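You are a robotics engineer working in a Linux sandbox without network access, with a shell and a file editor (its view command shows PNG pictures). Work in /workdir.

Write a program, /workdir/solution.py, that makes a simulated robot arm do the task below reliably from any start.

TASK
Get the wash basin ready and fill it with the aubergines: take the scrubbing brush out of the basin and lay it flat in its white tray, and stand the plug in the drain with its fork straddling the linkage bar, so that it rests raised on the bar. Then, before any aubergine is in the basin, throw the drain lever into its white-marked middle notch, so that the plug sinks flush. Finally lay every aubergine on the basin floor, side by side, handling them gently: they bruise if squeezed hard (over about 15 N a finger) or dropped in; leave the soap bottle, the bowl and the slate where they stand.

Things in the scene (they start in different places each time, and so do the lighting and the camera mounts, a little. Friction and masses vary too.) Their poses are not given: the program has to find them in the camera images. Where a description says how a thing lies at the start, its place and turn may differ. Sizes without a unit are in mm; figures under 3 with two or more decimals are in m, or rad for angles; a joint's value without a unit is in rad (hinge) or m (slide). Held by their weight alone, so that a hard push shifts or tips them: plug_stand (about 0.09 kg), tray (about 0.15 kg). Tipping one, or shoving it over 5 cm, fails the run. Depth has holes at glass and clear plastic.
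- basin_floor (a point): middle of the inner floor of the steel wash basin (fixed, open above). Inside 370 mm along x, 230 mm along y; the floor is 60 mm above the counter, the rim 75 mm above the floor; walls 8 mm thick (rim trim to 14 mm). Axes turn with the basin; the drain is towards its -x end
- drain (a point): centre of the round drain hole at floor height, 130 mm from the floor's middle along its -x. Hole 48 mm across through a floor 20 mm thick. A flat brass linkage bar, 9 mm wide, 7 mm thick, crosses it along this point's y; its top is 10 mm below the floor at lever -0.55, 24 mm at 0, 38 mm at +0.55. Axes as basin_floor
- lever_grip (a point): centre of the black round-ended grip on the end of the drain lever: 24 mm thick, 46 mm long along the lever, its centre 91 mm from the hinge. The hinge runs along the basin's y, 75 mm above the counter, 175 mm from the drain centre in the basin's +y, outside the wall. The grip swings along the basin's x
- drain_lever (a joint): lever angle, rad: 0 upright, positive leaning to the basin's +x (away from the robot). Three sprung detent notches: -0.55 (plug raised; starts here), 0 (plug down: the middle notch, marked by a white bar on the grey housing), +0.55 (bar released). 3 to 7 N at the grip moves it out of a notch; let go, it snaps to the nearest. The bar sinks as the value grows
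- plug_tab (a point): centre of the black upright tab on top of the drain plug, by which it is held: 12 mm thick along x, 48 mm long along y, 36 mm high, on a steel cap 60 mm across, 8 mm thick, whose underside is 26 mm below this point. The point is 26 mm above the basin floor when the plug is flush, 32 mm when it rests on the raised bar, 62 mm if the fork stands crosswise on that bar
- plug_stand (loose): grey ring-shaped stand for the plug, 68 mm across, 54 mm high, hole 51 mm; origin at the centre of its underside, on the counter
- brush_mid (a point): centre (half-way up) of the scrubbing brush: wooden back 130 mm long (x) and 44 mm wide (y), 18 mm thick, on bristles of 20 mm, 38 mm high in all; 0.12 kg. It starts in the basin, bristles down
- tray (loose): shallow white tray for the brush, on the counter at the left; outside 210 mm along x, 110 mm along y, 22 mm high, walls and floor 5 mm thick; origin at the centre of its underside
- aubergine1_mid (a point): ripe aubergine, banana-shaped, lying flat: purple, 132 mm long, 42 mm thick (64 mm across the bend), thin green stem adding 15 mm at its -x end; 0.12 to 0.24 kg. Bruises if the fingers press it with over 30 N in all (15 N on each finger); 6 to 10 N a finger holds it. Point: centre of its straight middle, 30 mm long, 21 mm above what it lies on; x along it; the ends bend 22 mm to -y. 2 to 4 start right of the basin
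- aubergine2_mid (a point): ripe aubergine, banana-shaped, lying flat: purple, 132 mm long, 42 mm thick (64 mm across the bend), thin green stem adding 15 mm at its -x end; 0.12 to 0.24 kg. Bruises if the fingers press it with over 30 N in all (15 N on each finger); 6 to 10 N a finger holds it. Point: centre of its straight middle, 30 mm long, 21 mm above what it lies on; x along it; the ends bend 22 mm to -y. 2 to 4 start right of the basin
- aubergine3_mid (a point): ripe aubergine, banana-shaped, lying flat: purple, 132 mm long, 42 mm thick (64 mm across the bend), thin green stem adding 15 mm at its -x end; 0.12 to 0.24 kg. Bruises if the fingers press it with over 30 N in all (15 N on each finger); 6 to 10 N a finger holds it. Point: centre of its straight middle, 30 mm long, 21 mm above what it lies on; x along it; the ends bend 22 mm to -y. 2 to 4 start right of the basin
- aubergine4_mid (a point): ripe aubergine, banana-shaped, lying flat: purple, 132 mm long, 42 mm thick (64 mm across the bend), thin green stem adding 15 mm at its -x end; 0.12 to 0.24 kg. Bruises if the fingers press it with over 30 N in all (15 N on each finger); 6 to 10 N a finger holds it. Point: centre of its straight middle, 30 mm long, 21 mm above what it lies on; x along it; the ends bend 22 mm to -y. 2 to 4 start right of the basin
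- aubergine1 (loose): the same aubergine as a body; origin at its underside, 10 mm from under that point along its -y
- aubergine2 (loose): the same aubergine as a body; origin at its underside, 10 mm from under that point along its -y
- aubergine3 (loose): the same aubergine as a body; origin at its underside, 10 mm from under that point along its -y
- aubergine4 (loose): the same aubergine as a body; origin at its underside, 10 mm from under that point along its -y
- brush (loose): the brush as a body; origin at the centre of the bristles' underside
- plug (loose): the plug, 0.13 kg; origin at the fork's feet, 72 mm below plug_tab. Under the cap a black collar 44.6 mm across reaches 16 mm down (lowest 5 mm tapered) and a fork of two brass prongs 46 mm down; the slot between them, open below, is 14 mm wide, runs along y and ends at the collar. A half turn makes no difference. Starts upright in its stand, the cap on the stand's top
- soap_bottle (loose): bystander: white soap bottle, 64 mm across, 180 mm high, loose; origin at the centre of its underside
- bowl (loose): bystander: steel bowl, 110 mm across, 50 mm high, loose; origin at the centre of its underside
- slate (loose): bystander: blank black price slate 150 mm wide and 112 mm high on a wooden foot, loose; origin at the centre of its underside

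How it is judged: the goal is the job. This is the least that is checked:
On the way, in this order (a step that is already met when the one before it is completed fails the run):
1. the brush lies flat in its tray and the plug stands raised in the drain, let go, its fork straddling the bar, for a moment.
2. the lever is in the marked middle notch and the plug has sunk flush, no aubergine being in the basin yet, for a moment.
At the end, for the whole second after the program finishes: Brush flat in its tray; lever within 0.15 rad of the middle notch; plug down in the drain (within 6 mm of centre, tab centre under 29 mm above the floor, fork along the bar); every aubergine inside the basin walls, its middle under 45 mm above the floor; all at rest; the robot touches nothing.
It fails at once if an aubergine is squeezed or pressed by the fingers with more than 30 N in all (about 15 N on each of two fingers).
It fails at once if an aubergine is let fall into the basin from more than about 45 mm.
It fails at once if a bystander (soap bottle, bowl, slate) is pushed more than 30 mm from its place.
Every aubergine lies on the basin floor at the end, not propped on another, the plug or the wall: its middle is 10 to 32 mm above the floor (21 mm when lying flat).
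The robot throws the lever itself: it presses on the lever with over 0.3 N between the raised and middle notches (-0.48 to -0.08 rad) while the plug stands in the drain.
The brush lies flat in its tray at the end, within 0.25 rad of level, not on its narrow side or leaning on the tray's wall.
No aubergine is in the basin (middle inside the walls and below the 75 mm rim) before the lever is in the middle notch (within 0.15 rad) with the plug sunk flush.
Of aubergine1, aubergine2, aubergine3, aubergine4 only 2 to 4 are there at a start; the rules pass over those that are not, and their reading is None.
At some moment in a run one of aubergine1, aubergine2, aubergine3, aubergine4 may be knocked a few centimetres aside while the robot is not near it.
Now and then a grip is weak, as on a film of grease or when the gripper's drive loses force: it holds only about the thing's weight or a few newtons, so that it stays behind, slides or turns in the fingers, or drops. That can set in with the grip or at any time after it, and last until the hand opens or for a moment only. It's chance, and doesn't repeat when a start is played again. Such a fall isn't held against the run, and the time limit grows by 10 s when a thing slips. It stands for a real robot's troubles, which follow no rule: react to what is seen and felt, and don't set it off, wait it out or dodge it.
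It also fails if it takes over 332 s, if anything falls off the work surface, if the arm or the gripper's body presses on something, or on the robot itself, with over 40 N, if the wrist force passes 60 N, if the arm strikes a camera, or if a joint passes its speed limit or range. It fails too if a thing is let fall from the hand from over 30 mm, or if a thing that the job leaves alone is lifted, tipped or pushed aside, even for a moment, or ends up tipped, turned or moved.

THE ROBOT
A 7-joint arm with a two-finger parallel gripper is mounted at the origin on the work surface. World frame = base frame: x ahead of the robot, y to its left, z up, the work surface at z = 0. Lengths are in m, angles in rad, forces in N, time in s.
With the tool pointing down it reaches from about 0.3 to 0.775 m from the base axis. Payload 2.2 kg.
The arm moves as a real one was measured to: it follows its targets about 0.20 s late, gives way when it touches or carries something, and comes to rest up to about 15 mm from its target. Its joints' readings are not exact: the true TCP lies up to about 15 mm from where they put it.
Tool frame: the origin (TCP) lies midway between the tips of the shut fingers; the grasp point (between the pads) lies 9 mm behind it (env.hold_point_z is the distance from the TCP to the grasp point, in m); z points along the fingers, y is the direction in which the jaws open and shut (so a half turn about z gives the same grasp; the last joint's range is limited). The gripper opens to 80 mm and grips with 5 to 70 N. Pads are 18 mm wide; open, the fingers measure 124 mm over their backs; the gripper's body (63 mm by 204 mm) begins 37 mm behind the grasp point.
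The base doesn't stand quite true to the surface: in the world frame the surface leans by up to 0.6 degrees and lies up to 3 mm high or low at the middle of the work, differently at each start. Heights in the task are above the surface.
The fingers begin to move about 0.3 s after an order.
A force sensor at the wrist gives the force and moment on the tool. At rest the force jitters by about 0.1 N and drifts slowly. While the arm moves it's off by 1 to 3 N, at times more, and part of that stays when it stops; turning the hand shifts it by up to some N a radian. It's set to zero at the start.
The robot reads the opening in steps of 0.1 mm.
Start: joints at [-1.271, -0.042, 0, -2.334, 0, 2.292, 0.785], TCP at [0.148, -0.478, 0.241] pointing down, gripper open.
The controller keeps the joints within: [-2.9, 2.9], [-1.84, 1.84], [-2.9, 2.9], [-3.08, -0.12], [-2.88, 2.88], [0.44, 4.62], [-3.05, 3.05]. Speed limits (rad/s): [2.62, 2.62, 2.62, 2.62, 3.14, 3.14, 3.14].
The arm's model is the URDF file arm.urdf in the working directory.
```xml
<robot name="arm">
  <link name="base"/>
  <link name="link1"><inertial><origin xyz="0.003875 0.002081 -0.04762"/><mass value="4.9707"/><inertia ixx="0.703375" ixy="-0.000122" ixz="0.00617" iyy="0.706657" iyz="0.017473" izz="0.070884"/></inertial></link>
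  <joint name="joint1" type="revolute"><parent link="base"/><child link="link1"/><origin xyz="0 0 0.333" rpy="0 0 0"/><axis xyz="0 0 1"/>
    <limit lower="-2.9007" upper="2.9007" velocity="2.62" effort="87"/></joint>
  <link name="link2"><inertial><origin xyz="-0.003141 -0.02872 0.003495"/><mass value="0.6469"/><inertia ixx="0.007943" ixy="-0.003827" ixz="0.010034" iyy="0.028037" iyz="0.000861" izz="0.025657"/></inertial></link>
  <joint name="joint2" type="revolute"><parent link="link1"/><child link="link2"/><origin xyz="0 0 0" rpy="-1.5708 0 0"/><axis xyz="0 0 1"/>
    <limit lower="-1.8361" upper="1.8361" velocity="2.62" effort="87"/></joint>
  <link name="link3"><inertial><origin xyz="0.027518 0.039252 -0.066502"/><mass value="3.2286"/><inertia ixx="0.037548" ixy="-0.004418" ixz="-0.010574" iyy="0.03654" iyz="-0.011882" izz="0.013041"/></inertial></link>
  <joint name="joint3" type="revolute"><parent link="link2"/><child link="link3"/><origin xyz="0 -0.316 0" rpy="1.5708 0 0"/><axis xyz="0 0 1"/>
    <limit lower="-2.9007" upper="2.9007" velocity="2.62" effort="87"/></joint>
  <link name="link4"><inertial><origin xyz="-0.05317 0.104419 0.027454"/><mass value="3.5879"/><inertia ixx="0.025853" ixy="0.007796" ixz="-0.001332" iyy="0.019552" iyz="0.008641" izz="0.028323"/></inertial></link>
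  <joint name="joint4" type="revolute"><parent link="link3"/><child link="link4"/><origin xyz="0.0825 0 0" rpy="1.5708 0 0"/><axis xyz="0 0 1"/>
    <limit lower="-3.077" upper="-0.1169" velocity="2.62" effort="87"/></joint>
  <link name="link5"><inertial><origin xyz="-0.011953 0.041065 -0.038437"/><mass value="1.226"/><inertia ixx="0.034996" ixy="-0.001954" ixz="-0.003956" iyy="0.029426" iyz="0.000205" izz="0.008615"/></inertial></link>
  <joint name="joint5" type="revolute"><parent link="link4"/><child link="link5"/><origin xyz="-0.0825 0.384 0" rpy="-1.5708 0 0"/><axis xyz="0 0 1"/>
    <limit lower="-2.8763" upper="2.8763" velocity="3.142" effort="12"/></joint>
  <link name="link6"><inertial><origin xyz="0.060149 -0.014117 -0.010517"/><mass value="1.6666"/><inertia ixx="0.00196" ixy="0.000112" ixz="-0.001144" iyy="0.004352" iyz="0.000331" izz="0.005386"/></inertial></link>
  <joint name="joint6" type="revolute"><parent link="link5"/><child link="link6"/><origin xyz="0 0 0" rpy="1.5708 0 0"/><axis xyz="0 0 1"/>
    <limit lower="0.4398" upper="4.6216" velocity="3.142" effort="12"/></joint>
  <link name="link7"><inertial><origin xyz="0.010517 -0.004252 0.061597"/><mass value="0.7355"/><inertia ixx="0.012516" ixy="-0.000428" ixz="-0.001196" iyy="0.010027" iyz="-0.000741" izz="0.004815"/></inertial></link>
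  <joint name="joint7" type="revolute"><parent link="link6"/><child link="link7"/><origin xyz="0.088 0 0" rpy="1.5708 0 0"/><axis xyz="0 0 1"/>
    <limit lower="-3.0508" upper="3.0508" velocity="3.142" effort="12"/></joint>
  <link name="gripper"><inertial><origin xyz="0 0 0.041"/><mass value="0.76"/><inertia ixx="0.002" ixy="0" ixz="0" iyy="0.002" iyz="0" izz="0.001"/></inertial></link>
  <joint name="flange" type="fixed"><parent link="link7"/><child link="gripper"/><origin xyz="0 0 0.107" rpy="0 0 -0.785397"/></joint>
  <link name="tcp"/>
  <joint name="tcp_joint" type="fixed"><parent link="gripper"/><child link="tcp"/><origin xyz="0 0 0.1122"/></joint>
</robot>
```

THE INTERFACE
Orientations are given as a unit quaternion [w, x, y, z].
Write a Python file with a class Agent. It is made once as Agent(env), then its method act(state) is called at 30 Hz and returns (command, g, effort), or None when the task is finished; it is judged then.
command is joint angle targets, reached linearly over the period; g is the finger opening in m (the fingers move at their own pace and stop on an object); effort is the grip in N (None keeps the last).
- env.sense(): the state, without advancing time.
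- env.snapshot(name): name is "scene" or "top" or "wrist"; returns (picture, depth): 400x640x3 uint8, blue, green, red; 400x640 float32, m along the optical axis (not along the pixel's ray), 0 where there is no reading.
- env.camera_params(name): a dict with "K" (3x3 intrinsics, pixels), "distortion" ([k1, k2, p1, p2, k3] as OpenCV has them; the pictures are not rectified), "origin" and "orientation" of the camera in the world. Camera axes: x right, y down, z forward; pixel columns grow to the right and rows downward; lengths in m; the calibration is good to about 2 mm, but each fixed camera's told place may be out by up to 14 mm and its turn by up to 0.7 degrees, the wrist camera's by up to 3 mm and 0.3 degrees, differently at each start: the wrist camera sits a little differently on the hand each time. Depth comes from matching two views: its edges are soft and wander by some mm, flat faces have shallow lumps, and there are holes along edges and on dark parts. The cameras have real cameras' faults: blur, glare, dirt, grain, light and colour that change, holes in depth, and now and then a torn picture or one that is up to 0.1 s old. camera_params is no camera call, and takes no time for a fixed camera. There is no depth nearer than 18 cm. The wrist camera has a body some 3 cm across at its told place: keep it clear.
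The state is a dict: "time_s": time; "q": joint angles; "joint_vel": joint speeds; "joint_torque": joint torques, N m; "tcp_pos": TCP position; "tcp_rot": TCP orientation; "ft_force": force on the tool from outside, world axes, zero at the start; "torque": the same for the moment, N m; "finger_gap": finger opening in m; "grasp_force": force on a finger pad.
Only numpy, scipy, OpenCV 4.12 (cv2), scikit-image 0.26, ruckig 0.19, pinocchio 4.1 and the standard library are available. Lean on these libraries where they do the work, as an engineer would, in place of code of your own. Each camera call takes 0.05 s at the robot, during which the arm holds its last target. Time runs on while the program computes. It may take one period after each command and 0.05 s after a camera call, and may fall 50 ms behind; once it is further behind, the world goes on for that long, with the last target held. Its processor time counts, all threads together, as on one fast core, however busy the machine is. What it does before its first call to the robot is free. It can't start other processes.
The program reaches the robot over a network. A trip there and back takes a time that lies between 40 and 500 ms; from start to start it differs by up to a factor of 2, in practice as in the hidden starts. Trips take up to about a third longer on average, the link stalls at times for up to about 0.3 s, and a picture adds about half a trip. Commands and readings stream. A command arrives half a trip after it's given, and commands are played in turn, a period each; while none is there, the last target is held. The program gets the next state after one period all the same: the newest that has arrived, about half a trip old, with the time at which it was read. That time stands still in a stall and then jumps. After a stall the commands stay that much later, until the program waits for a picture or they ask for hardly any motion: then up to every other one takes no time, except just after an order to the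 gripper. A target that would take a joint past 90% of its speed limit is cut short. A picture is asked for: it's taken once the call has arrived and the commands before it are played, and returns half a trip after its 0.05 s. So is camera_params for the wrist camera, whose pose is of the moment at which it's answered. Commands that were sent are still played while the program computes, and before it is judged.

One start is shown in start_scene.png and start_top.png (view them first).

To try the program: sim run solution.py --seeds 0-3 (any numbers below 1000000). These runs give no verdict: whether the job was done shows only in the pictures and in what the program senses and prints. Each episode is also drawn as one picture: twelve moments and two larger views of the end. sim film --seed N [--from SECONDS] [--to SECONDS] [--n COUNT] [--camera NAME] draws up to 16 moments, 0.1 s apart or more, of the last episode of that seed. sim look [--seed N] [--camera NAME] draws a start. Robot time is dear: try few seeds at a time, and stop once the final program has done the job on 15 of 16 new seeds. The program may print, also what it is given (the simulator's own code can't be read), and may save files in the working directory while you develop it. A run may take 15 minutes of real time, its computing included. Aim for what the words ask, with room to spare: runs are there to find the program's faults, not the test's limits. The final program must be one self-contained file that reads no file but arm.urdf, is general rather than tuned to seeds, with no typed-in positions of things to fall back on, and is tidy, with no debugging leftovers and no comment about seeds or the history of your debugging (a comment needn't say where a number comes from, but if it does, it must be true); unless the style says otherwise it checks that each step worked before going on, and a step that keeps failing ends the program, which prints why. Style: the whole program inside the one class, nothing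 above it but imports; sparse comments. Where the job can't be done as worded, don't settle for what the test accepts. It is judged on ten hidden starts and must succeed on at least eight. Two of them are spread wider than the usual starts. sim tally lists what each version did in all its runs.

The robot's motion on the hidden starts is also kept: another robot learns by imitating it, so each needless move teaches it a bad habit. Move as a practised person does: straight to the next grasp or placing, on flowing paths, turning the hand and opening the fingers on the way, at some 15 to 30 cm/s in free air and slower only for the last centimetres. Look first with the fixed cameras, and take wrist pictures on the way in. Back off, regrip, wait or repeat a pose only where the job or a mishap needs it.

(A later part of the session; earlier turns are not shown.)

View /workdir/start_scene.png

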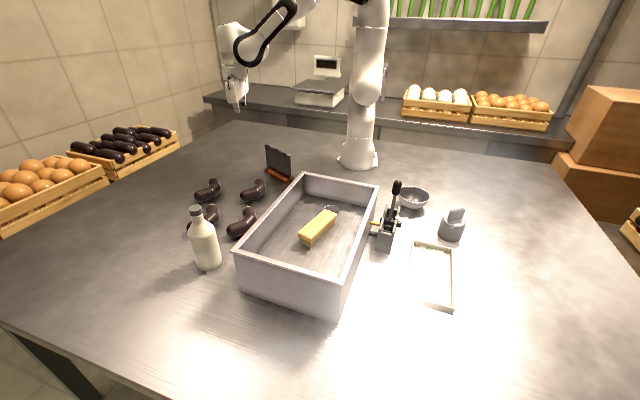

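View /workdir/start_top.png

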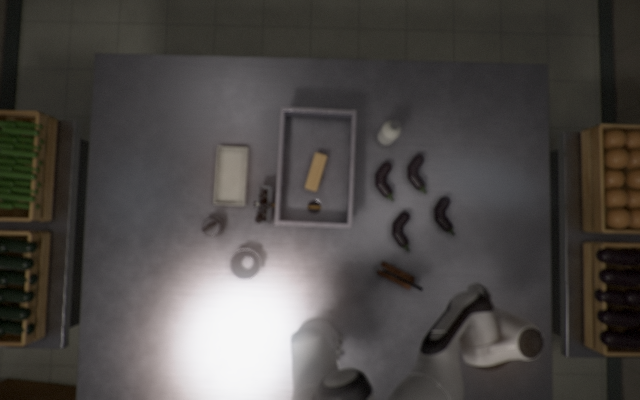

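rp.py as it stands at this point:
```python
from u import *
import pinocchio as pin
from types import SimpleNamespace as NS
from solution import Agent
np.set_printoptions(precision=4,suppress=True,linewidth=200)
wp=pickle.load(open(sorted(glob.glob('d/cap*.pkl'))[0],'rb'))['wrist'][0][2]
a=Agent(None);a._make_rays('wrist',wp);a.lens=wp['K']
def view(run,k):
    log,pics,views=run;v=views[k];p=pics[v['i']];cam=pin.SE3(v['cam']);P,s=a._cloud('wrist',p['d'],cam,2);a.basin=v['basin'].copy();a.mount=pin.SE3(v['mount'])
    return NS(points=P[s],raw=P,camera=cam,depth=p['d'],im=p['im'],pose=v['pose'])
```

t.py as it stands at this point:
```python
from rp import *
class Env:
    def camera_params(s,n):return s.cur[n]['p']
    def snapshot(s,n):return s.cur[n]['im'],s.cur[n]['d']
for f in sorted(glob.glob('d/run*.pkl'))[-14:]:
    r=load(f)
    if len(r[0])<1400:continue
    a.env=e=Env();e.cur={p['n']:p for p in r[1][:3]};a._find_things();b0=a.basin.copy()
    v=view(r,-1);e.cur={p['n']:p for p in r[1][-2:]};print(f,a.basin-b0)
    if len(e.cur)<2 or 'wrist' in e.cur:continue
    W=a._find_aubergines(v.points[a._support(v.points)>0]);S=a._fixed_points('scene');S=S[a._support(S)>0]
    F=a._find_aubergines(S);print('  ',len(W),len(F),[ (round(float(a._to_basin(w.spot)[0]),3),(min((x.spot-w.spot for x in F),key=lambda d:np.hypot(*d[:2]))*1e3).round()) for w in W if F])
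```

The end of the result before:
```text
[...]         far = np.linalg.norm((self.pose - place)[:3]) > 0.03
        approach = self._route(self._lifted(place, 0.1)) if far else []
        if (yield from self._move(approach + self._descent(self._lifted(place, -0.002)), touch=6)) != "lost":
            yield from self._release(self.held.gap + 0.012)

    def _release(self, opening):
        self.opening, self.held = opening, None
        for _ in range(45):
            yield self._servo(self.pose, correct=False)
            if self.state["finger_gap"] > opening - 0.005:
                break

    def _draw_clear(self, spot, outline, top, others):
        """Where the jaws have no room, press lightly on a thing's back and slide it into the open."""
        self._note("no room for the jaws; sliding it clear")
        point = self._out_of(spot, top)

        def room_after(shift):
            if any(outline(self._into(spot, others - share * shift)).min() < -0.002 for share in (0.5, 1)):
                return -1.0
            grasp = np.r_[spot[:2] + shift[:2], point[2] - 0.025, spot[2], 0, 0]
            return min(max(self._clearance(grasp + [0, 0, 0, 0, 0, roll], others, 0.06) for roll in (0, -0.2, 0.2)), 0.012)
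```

```bash
cd /workdir; cat > t.py <<'E'
from rp import *
class Env:
    def camera_params(s,n):return s.cur[n]['p']
    def snapshot(s,n):return s.cur[n]['im'],s.cur[n]['d']
for f in sorted(glob.glob('d/run*.pkl'))[-17:]:
    r=load(f)
    a.env=e=Env();e.cur={p['n']:p for p in r[1][:3]};a._find_things()
    P=np.vstack([a._fixed_points('top'),a._fixed_points('scene')]);L=a._into(a.basin,P);P=P[L[:,1]>.126]
    m=a._match(P,a._aubergine_outline,(.018,.062),np.arange(-np.pi,np.pi,.2),count=2)
    out=[(round(float(s),2),a._fit_aubergine(P,x) is not None) for x,s in m]
    sc=[p for p in r[1][3:] if p['n']=='scene'][0];e.cur['scene']=sc;l=a._into(a._from_basin(a.tray),a._fixed_points('scene'));l=l[(a._box(l,.1,.05)<0)&(l[:,2]>.034)]
    print(f,a.basin,out,len(l),(np.median(l,0)*1e3).round(1) if len(l) else '')
E
python3 t.py; awk 'length>120{print FNR": "length}' solution.py | xargs; sed -n 480,720p solution.py
```

```text
d/run222473258.pkl [ 0.6398  0.0066 -0.1045] [(0.58, True), (0.49, True)] 750 [ 14.8 -11.9  42.2]
d/run222654712.pkl [0.5534 0.1202 0.1091] [(0.59, True), (0.51, True)] 756 [13.2 10.9 42.6]
d/run222672361.pkl [ 0.6398  0.0066 -0.1045] [(0.58, True), (0.49, True)] 0 
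d/run222781325.pkl [0.5531 0.0529 0.0527] [(0.53, True), (0.48, True)] 683 [ 13.7 -10.5  42.5]
d/run222792985.pkl [ 0.5899  0.0733 -0.0308] [(0.55, False), (0.49, True)] 611 [20.4  3.4 42.2]
d/run222794539.pkl [0.6364 0.0576 0.0399] [(0.54, False), (0.47, True)] 679 [19.  -8.7 41.9]
d/run222815558.pkl [ 0.5778  0.0207 -0.0585] [(0.56, True), (0.52, False)] 804 [17.2 -7.9 42.8]
d/run222835030.pkl [0.6192 0.0414 0.0642] [(0.61, False), (0.51, False)] 761 [14.9 -9.1 42.5]
d/run222880219.pkl [ 0.6304  0.071  -0.0798] [(0.5, True), (0.46, True)] 663 [19.7 10.  42.5]
d/run222978966.pkl [0.5688 0.0351 0.0363] [(0.56, True), (0.54, True)] 648 [20.2 -4.5 42.3]
d/run222980087.pkl [ 0.565   0.0907 -0.0786] [(0.5, False), (0.45, True)] 716 [20.7 -9.1 43.2]
d/run223166472.pkl [ 0.6137 -0.0014 -0.044 ] [(0.52, True), (0.49, True)] 0 
d/run223453014.pkl [0.5688 0.0351 0.0363] [(0.56, True), (0.54, True)] 662 [21.5 -9.5 43. ]
d/run223537898.pkl [ 0.6136 -0.0014 -0.044 ] [(0.56, True), (0.5, True)] 0 
d/run223719209.pkl [0.5491 0.0865 0.0998] [(0.56, True), (0.51, True)] 648 [19.4 -4.3 42.6]
d/run223746049.pkl [ 0.6455  0.0485 -0.1094] [(0.42, True), (0.4, True)] 660 [12.4 12.3 42.1]
d/run223771364.pkl [ 0.5858 -0.0108 -0.0358] [(0.5, True), (0.49, False)] 628 [ 17.9 -13.1  41.5]
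120: 126 223: 129 266: 121 272: 126 278: 124 320: 123 359: 123 383: 121 392: 130 393: 125 420: 130 479: 123 525: 124 640: 128 685: 128 725: 122 771: 121 869: 126 961: 123

        shifts = [length * np.array([np.cos(a), np.sin(a), 0]) for length in (0.04, 0.07)
                  for a in spot[2] + np.pi / 4 * np.array([2, 6, 1, 3, 5, 7, 0, 4])]
        shift = max(shifts, key=room_after)
        presses = (np.array([*point, yaw, pitch, 0]) for pitch in (0, -0.2, 0.2, -0.35, 0.35, -0.5, 0.5)
                   for yaw in self._yaws(spot[2] + np.pi / 2, spot))
        press, room = self._roomiest(presses, np.vstack([others, others - shift]), 0.055, 0.005)
        if room < 0 or room_after(shift) < 0:
            raise self.Failure("a thing lies where the hand can neither grasp nor slide it")
        self.opening = 0.055
        pressed = self._lifted(press, -0.011)
        yield from self._move(self._route(self._lifted(press, 0.1)) + self._descent(pressed), touch=6)
        yield from self._move([(pressed + [*(1.15 * shift), 0, 0, 0], 0.06)], until=lambda: False)

    def _lost(self):
        return self.held is not None and self.state["finger_gap"] < self.held.gap - 0.009

    def _reaching(self, point, bite, yaw, pitch, roll):
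        pose = np.array([*point, yaw, pitch, roll])
        pose[:3] += bite * self._rotation(pose)[:, 2]
        return pose

    def _roomiest(self, poses, obstacles, opening, enough):
        """The first pose with enough room, or else the one with the most."""
        best = None, -np.inf
        for pose in poses:
            if best[0] is None:
                obstacles = obstacles[np.hypot(*(obstacles[:, :2] - pose[:2]).T) < 0.19]
            room = self._clearance(pose, obstacles, opening) if self._in_reach(pose) else -1.0
            if room > best[1]:
                best = pose, room
            if room >= enough:
                break
        return best

    def _clearance(self, pose, obstacles, opening):
        """Least distance from fingers, body, camera and wrist to the obstacles while coming down."""
        rotation = self._rotation(pose)
        local = (obstacles - pose[:3]) @ rotation
        local = np.vstack([local - lift * rotation[2] for lift in (0, 0.025, 0.06)]).astype(np.float32)
        x, y, z = local[:, 0], abs(local[:, 1]), local[:, 2]
        boxes = (((0, opening / 2 + 0.009, -0.023), (0.0105, 0.009, 0.023)),
                 ((0, 0, -0.086), (0.0315, 0.102, 0.04)),
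                 ((0.07, 0, -0.093), (0.017, 0.021, 0.017)),
                 ((0, 0, -0.2), (0.05, 0.05, 0.08)))
        return min(np.maximum(np.maximum(abs(x - c[0]) - h[0], abs(y - c[1]) - h[1]), abs(z - c[2]) - h[2]).min(initial=1.0)
                   for c, h in boxes)

    def _obstacles(self, view=None, target=None):
        points = self._out_of(self.basin, self.standing)
        if view is not None:
            raised = view.points[view.points[:, 2] > self._support(view.points) + 0.012]
            raised = raised[abs(self._box(self._into(self.basin, raised), *self.BASIN_HALF) - 0.005) > 0.011]
            points = np.vstack([points, self._thinned(raised, 0.007)])
        return points if target is None else points[~target(points)]

    def _yaws(self, yaw, xy, near=None):
        """The half turns of yaw that the last joint reaches at xy, the nearest first."""
        bearing = np.arctan2(xy[1], xy[0])
        near = self.pose[3] if near is None else near
        turns = [yaw + k * np.pi for k in range(-3, 4)]
        return sorted((t for t in turns if -2.0 < t - bearing < 3.5), key=lambda t: abs(t - near))

    def _nearest_yaw(self, yaw, xy, near=None):
        return self._yaws(yaw, xy, near)[0]

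    # ---- motion

    def _travel(self, goal, opening=None):
        """Go to a viewpoint, or as near as the arm reaches; False if the load did not come along."""
        goal = np.array(goal, float)
        while not self._in_reach(goal):
            goal[:2] *= 0.99
        for _ in range(2):
            outcome = yield from self._move(self._route(goal), opening)
            if outcome != "blocked":
                return outcome == "done"
            self._note("the hand is caught on something")
            if self.held is not None:
                yield from self._put_back()
                return False
            yield from self._move([(self._lifted(self.pose, 0.04), 0.06)])
        raise self.Failure("the hand keeps running into something")

    def _in_reach(self, pose):
        wrist = pose[:3] - 0.219 * self._rotation(pose)[:, 2]
        return np.hypot(np.hypot(*wrist[:2]) - 0.088, wrist[2] - 0.333) < 0.703

    def _safe_height(self, xy):
        radius, hang = (self.held.radius, self.held.hang) if self.held else (0.06, 0.0)
        points = self._obstacles()
        distance = np.hypot(*(points[:, :2] - xy).T)
        under_load = points[distance < radius + 0.015, 2].max(initial=self._support([*xy, 0]) + 0.045) + hang
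        under_body = points[distance < 0.12, 2].max(initial=0.0) - 0.046
        return max(under_load, under_body) + 0.025

    def _route(self, goal):
        """Straight up until clear, then the shortest arch over whatever stands in between."""
        start = self.pose
        shares = np.linspace(0, 1, 13)
        heights = [self._safe_height(start[:2] + s * (goal - start)[:2]) for s in shares]
        heights[0] = max(heights[0], start[2], self._support(start[:3]) + 0.11)
        heights[-1] = max(heights[-1] - 0.015, goal[2])
        route = []
        if heights[0] > start[2] + 0.01:
            route.append((self._lifted(start, heights[0] - start[2]), self.NEAR if self.held else 0.22))
        i = 0
        while i < len(shares) - 1:
            i = max(range(i + 1, len(shares)), key=lambda j, i=i: (heights[j] - heights[i]) / (j - i) + 1e-6 * j)
            pose = start + shares[i] * (goal - start)
            pose[2] = heights[i]
            route.append((pose, self.FAST))
        return route + [(goal, self.NEAR)]

    def _descent(self, goal):
        return [(self._lifted(goal, 0.014), self.NEAR), (goal, self.SLOW)]

    @staticmethod
    def _lifted(pose, height):
        return pose + [0, 0, height, 0, 0, 0]

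    def _move(self, route, opening=None, touch=None, until=None, close=False):
        """Follow (pose, speed) legs with rounded corners; the fingers move after the first leg."""
        poses = np.array([self.pose] + [pose for pose, _ in route])
        steps = np.diff(poses, axis=0)
        durations = np.max([np.linalg.norm(steps[:, :3], axis=1) / [speed for _, speed in route],
                            abs(steps[:, 3]) / 1.4, abs(steps[:, 4:]).max(axis=1) / 0.7], axis=0)
        times = np.r_[0, np.cumsum(durations + 1e-9)]
        kernel = np.convolve(np.ones(11), np.ones(5)) / 55
        window = deque([self.pose] * len(kernel), maxlen=len(kernel))
        forces = []
        outcome, end = "done", times[-1]
        for step in itertools.count(1):
            time = step * self.DT
            if time > end + len(kernel) * self.DT:
                break
            window.append([np.interp(min(time, end), times, column) for column in poses.T])
            if opening is not None and outcome == "done" and (time > times[1] or steps[0, :2].any()):
                self.opening = opening
            if close and time > end + (len(kernel) - 6) * self.DT:
                self.opening = 0.0
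            forces.append(self.state["ft_force"])
            force = np.linalg.norm(np.median(forces[-3:], axis=0) - np.median(forces[-60:], axis=0))
            yield self._servo(kernel @ np.array(window), correct=force < 4 and until is None)
            if outcome == "done" and self._lost():
                self._note("it slipped from the fingers")
                outcome, end = "lost", min(time, end)
                self.lost_at, self.held, self.opening = self._measured(), None, self.OPEN
            if until is not None and until():
                return "met"
            if force > 20:
                self.pose = self._jump(self._measured())
                return "lost" if outcome == "lost" else "blocked"
            if touch and force > touch and time > times[-2] - 0.3 and outcome == "done":
                return "touched"
        return outcome

    def _jump(self, pose):
        """Restart the reference at this pose, at rest."""
        goal = self.level * self._placement(pose)
        self.q, self.speed = self._solve(goal.translation + self.trim[:3], pin.exp3(self.trim[3:]) @ goal.rotation), np.zeros(7)
        return pose

    def _hold(self, seconds):
        for _ in range(round(seconds / self.DT)):
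            yield self._servo(self.pose, correct=False)

    def _settle(self):
        for _ in range(20):
            if abs(self.state["joint_vel"]).max() < 0.06 and np.linalg.norm((self._measured() - self.pose)[:3]) < 0.012:
                break
            yield self._servo(self.pose, correct=False)

    def _servo(self, pose, correct=True):
        """Joint targets for this pose, led by what damping, inertia, friction and load will take."""
        self.pose = np.array(pose)
        goal = self.level * self._placement(self.pose)
        self.recent.append(goal)
        if correct:
            self._correct_trim()
        q = self._solve(goal.translation + self.trim[:3], pin.exp3(self.trim[3:]) @ goal.rotation)
        speed = (q - self.q) / self.DT
        acceleration = np.clip((speed - self.speed) / self.DT, -3, 3)
        self.q, self.speed = q, speed
        jacobian = pin.computeFrameJacobian(self.model, self.data, q, self.hand_id, pin.LOCAL_WORLD_ALIGNED)
        torque = ((self.JOINT_D + jacobian.T @ self.HAND_D @ jacobian) @ speed
                  + self.FRICTION * np.tanh(speed / 0.012)
                  + pin.rnea(self.model, self.data, q, speed, acceleration)
                  - pin.computeGeneralizedGravity(self.model, self.data, q)
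                  + jacobian[2] * (self.held.weight if self.held else 0.0))
        lead = np.linalg.solve(self.JOINT_K + jacobian.T @ self.HAND_K @ jacobian, torque)
        return np.clip(q + lead, self.model.lowerPositionLimit + 0.04, self.model.upperPositionLimit - 0.04)

    def _correct_trim(self):
        """Integrate the miss across the recent path, which does not depend on the link's delay."""
        tcp = self._tcp()
        scale = np.array([1, 1, 1, 0.15, 0.15, 0.15])
        misses = scale * np.array([np.r_[goal.translation - tcp.translation, pin.log3(goal.rotation @ tcp.rotation.T)]
                                   for goal in self.recent])[:-2]
        if len(misses) < 2:
            return
        legs = np.diff(misses, axis=0)
        shares = np.clip(-(misses[:-1] * legs).sum(axis=1) / ((legs ** 2).sum(axis=1) + 1e-12), 0, 1)
        nearest = min(misses[:-1] + shares[:, None] * legs, key=np.linalg.norm)
        gain = 2.0 / (1 + (np.linalg.norm(legs[-4:, :3], axis=1).mean() / self.DT / 0.2) ** 2)
        self.trim = np.clip(self.trim + gain * self.DT * np.clip(nearest, -0.005, 0.005) / scale, -0.012 / scale, 0.012 / scale)

    def _solve(self, position, rotation):
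        q = self.q.copy()
        posture = -0.05 * min(abs(self.speed).max(), 0.6) * q * [0, 0, 1, 0, 0, 0, 0]
        for _ in range(3):
            jacobian = pin.computeFrameJacobian(self.model, self.data, q, self.tcp_id, pin.LOCAL_WORLD_ALIGNED)
            tcp = pin.updateFramePlacement(self.model, self.data, self.tcp_id)
            error = np.r_[position - tcp.translation, pin.log3(rotation @ tcp.rotation.T)] - jacobian @ posture
            q += posture + jacobian.T @ np.linalg.solve(jacobian @ jacobian.T + 1e-4 * np.eye(6), error)
            posture = np.zeros(7)
        return q

    def _tcp(self):
        return pin.SE3(self._matrix(self.state["tcp_rot"]), np.array(self.state["tcp_pos"], float))

    def _measured(self):
        return self._pose(self.level.inverse() * self._tcp(), self.pose[3])

    @staticmethod
    def _matrix(quaternion):
        return Rotation.from_quat(np.roll(quaternion, -1)).as_matrix()

    @staticmethod
    def _rotation(pose):
        return pin.rpy.rpyToMatrix(pose[5] + np.pi, pose[4], pose[3])

    def _placement(self, pose):
        return pin.SE3(self._rotation(pose), pose[:3])

    @staticmethod
    def _pose(placement, near=0.0):
        roll, pitch, yaw = pin.rpy.matrixToRpy(placement.rotation * [1, -1, -1])
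        return np.array([*placement.translation, near + (yaw - near + np.pi) % (2 * np.pi) - np.pi, pitch, roll])

    # ---- cameras
```

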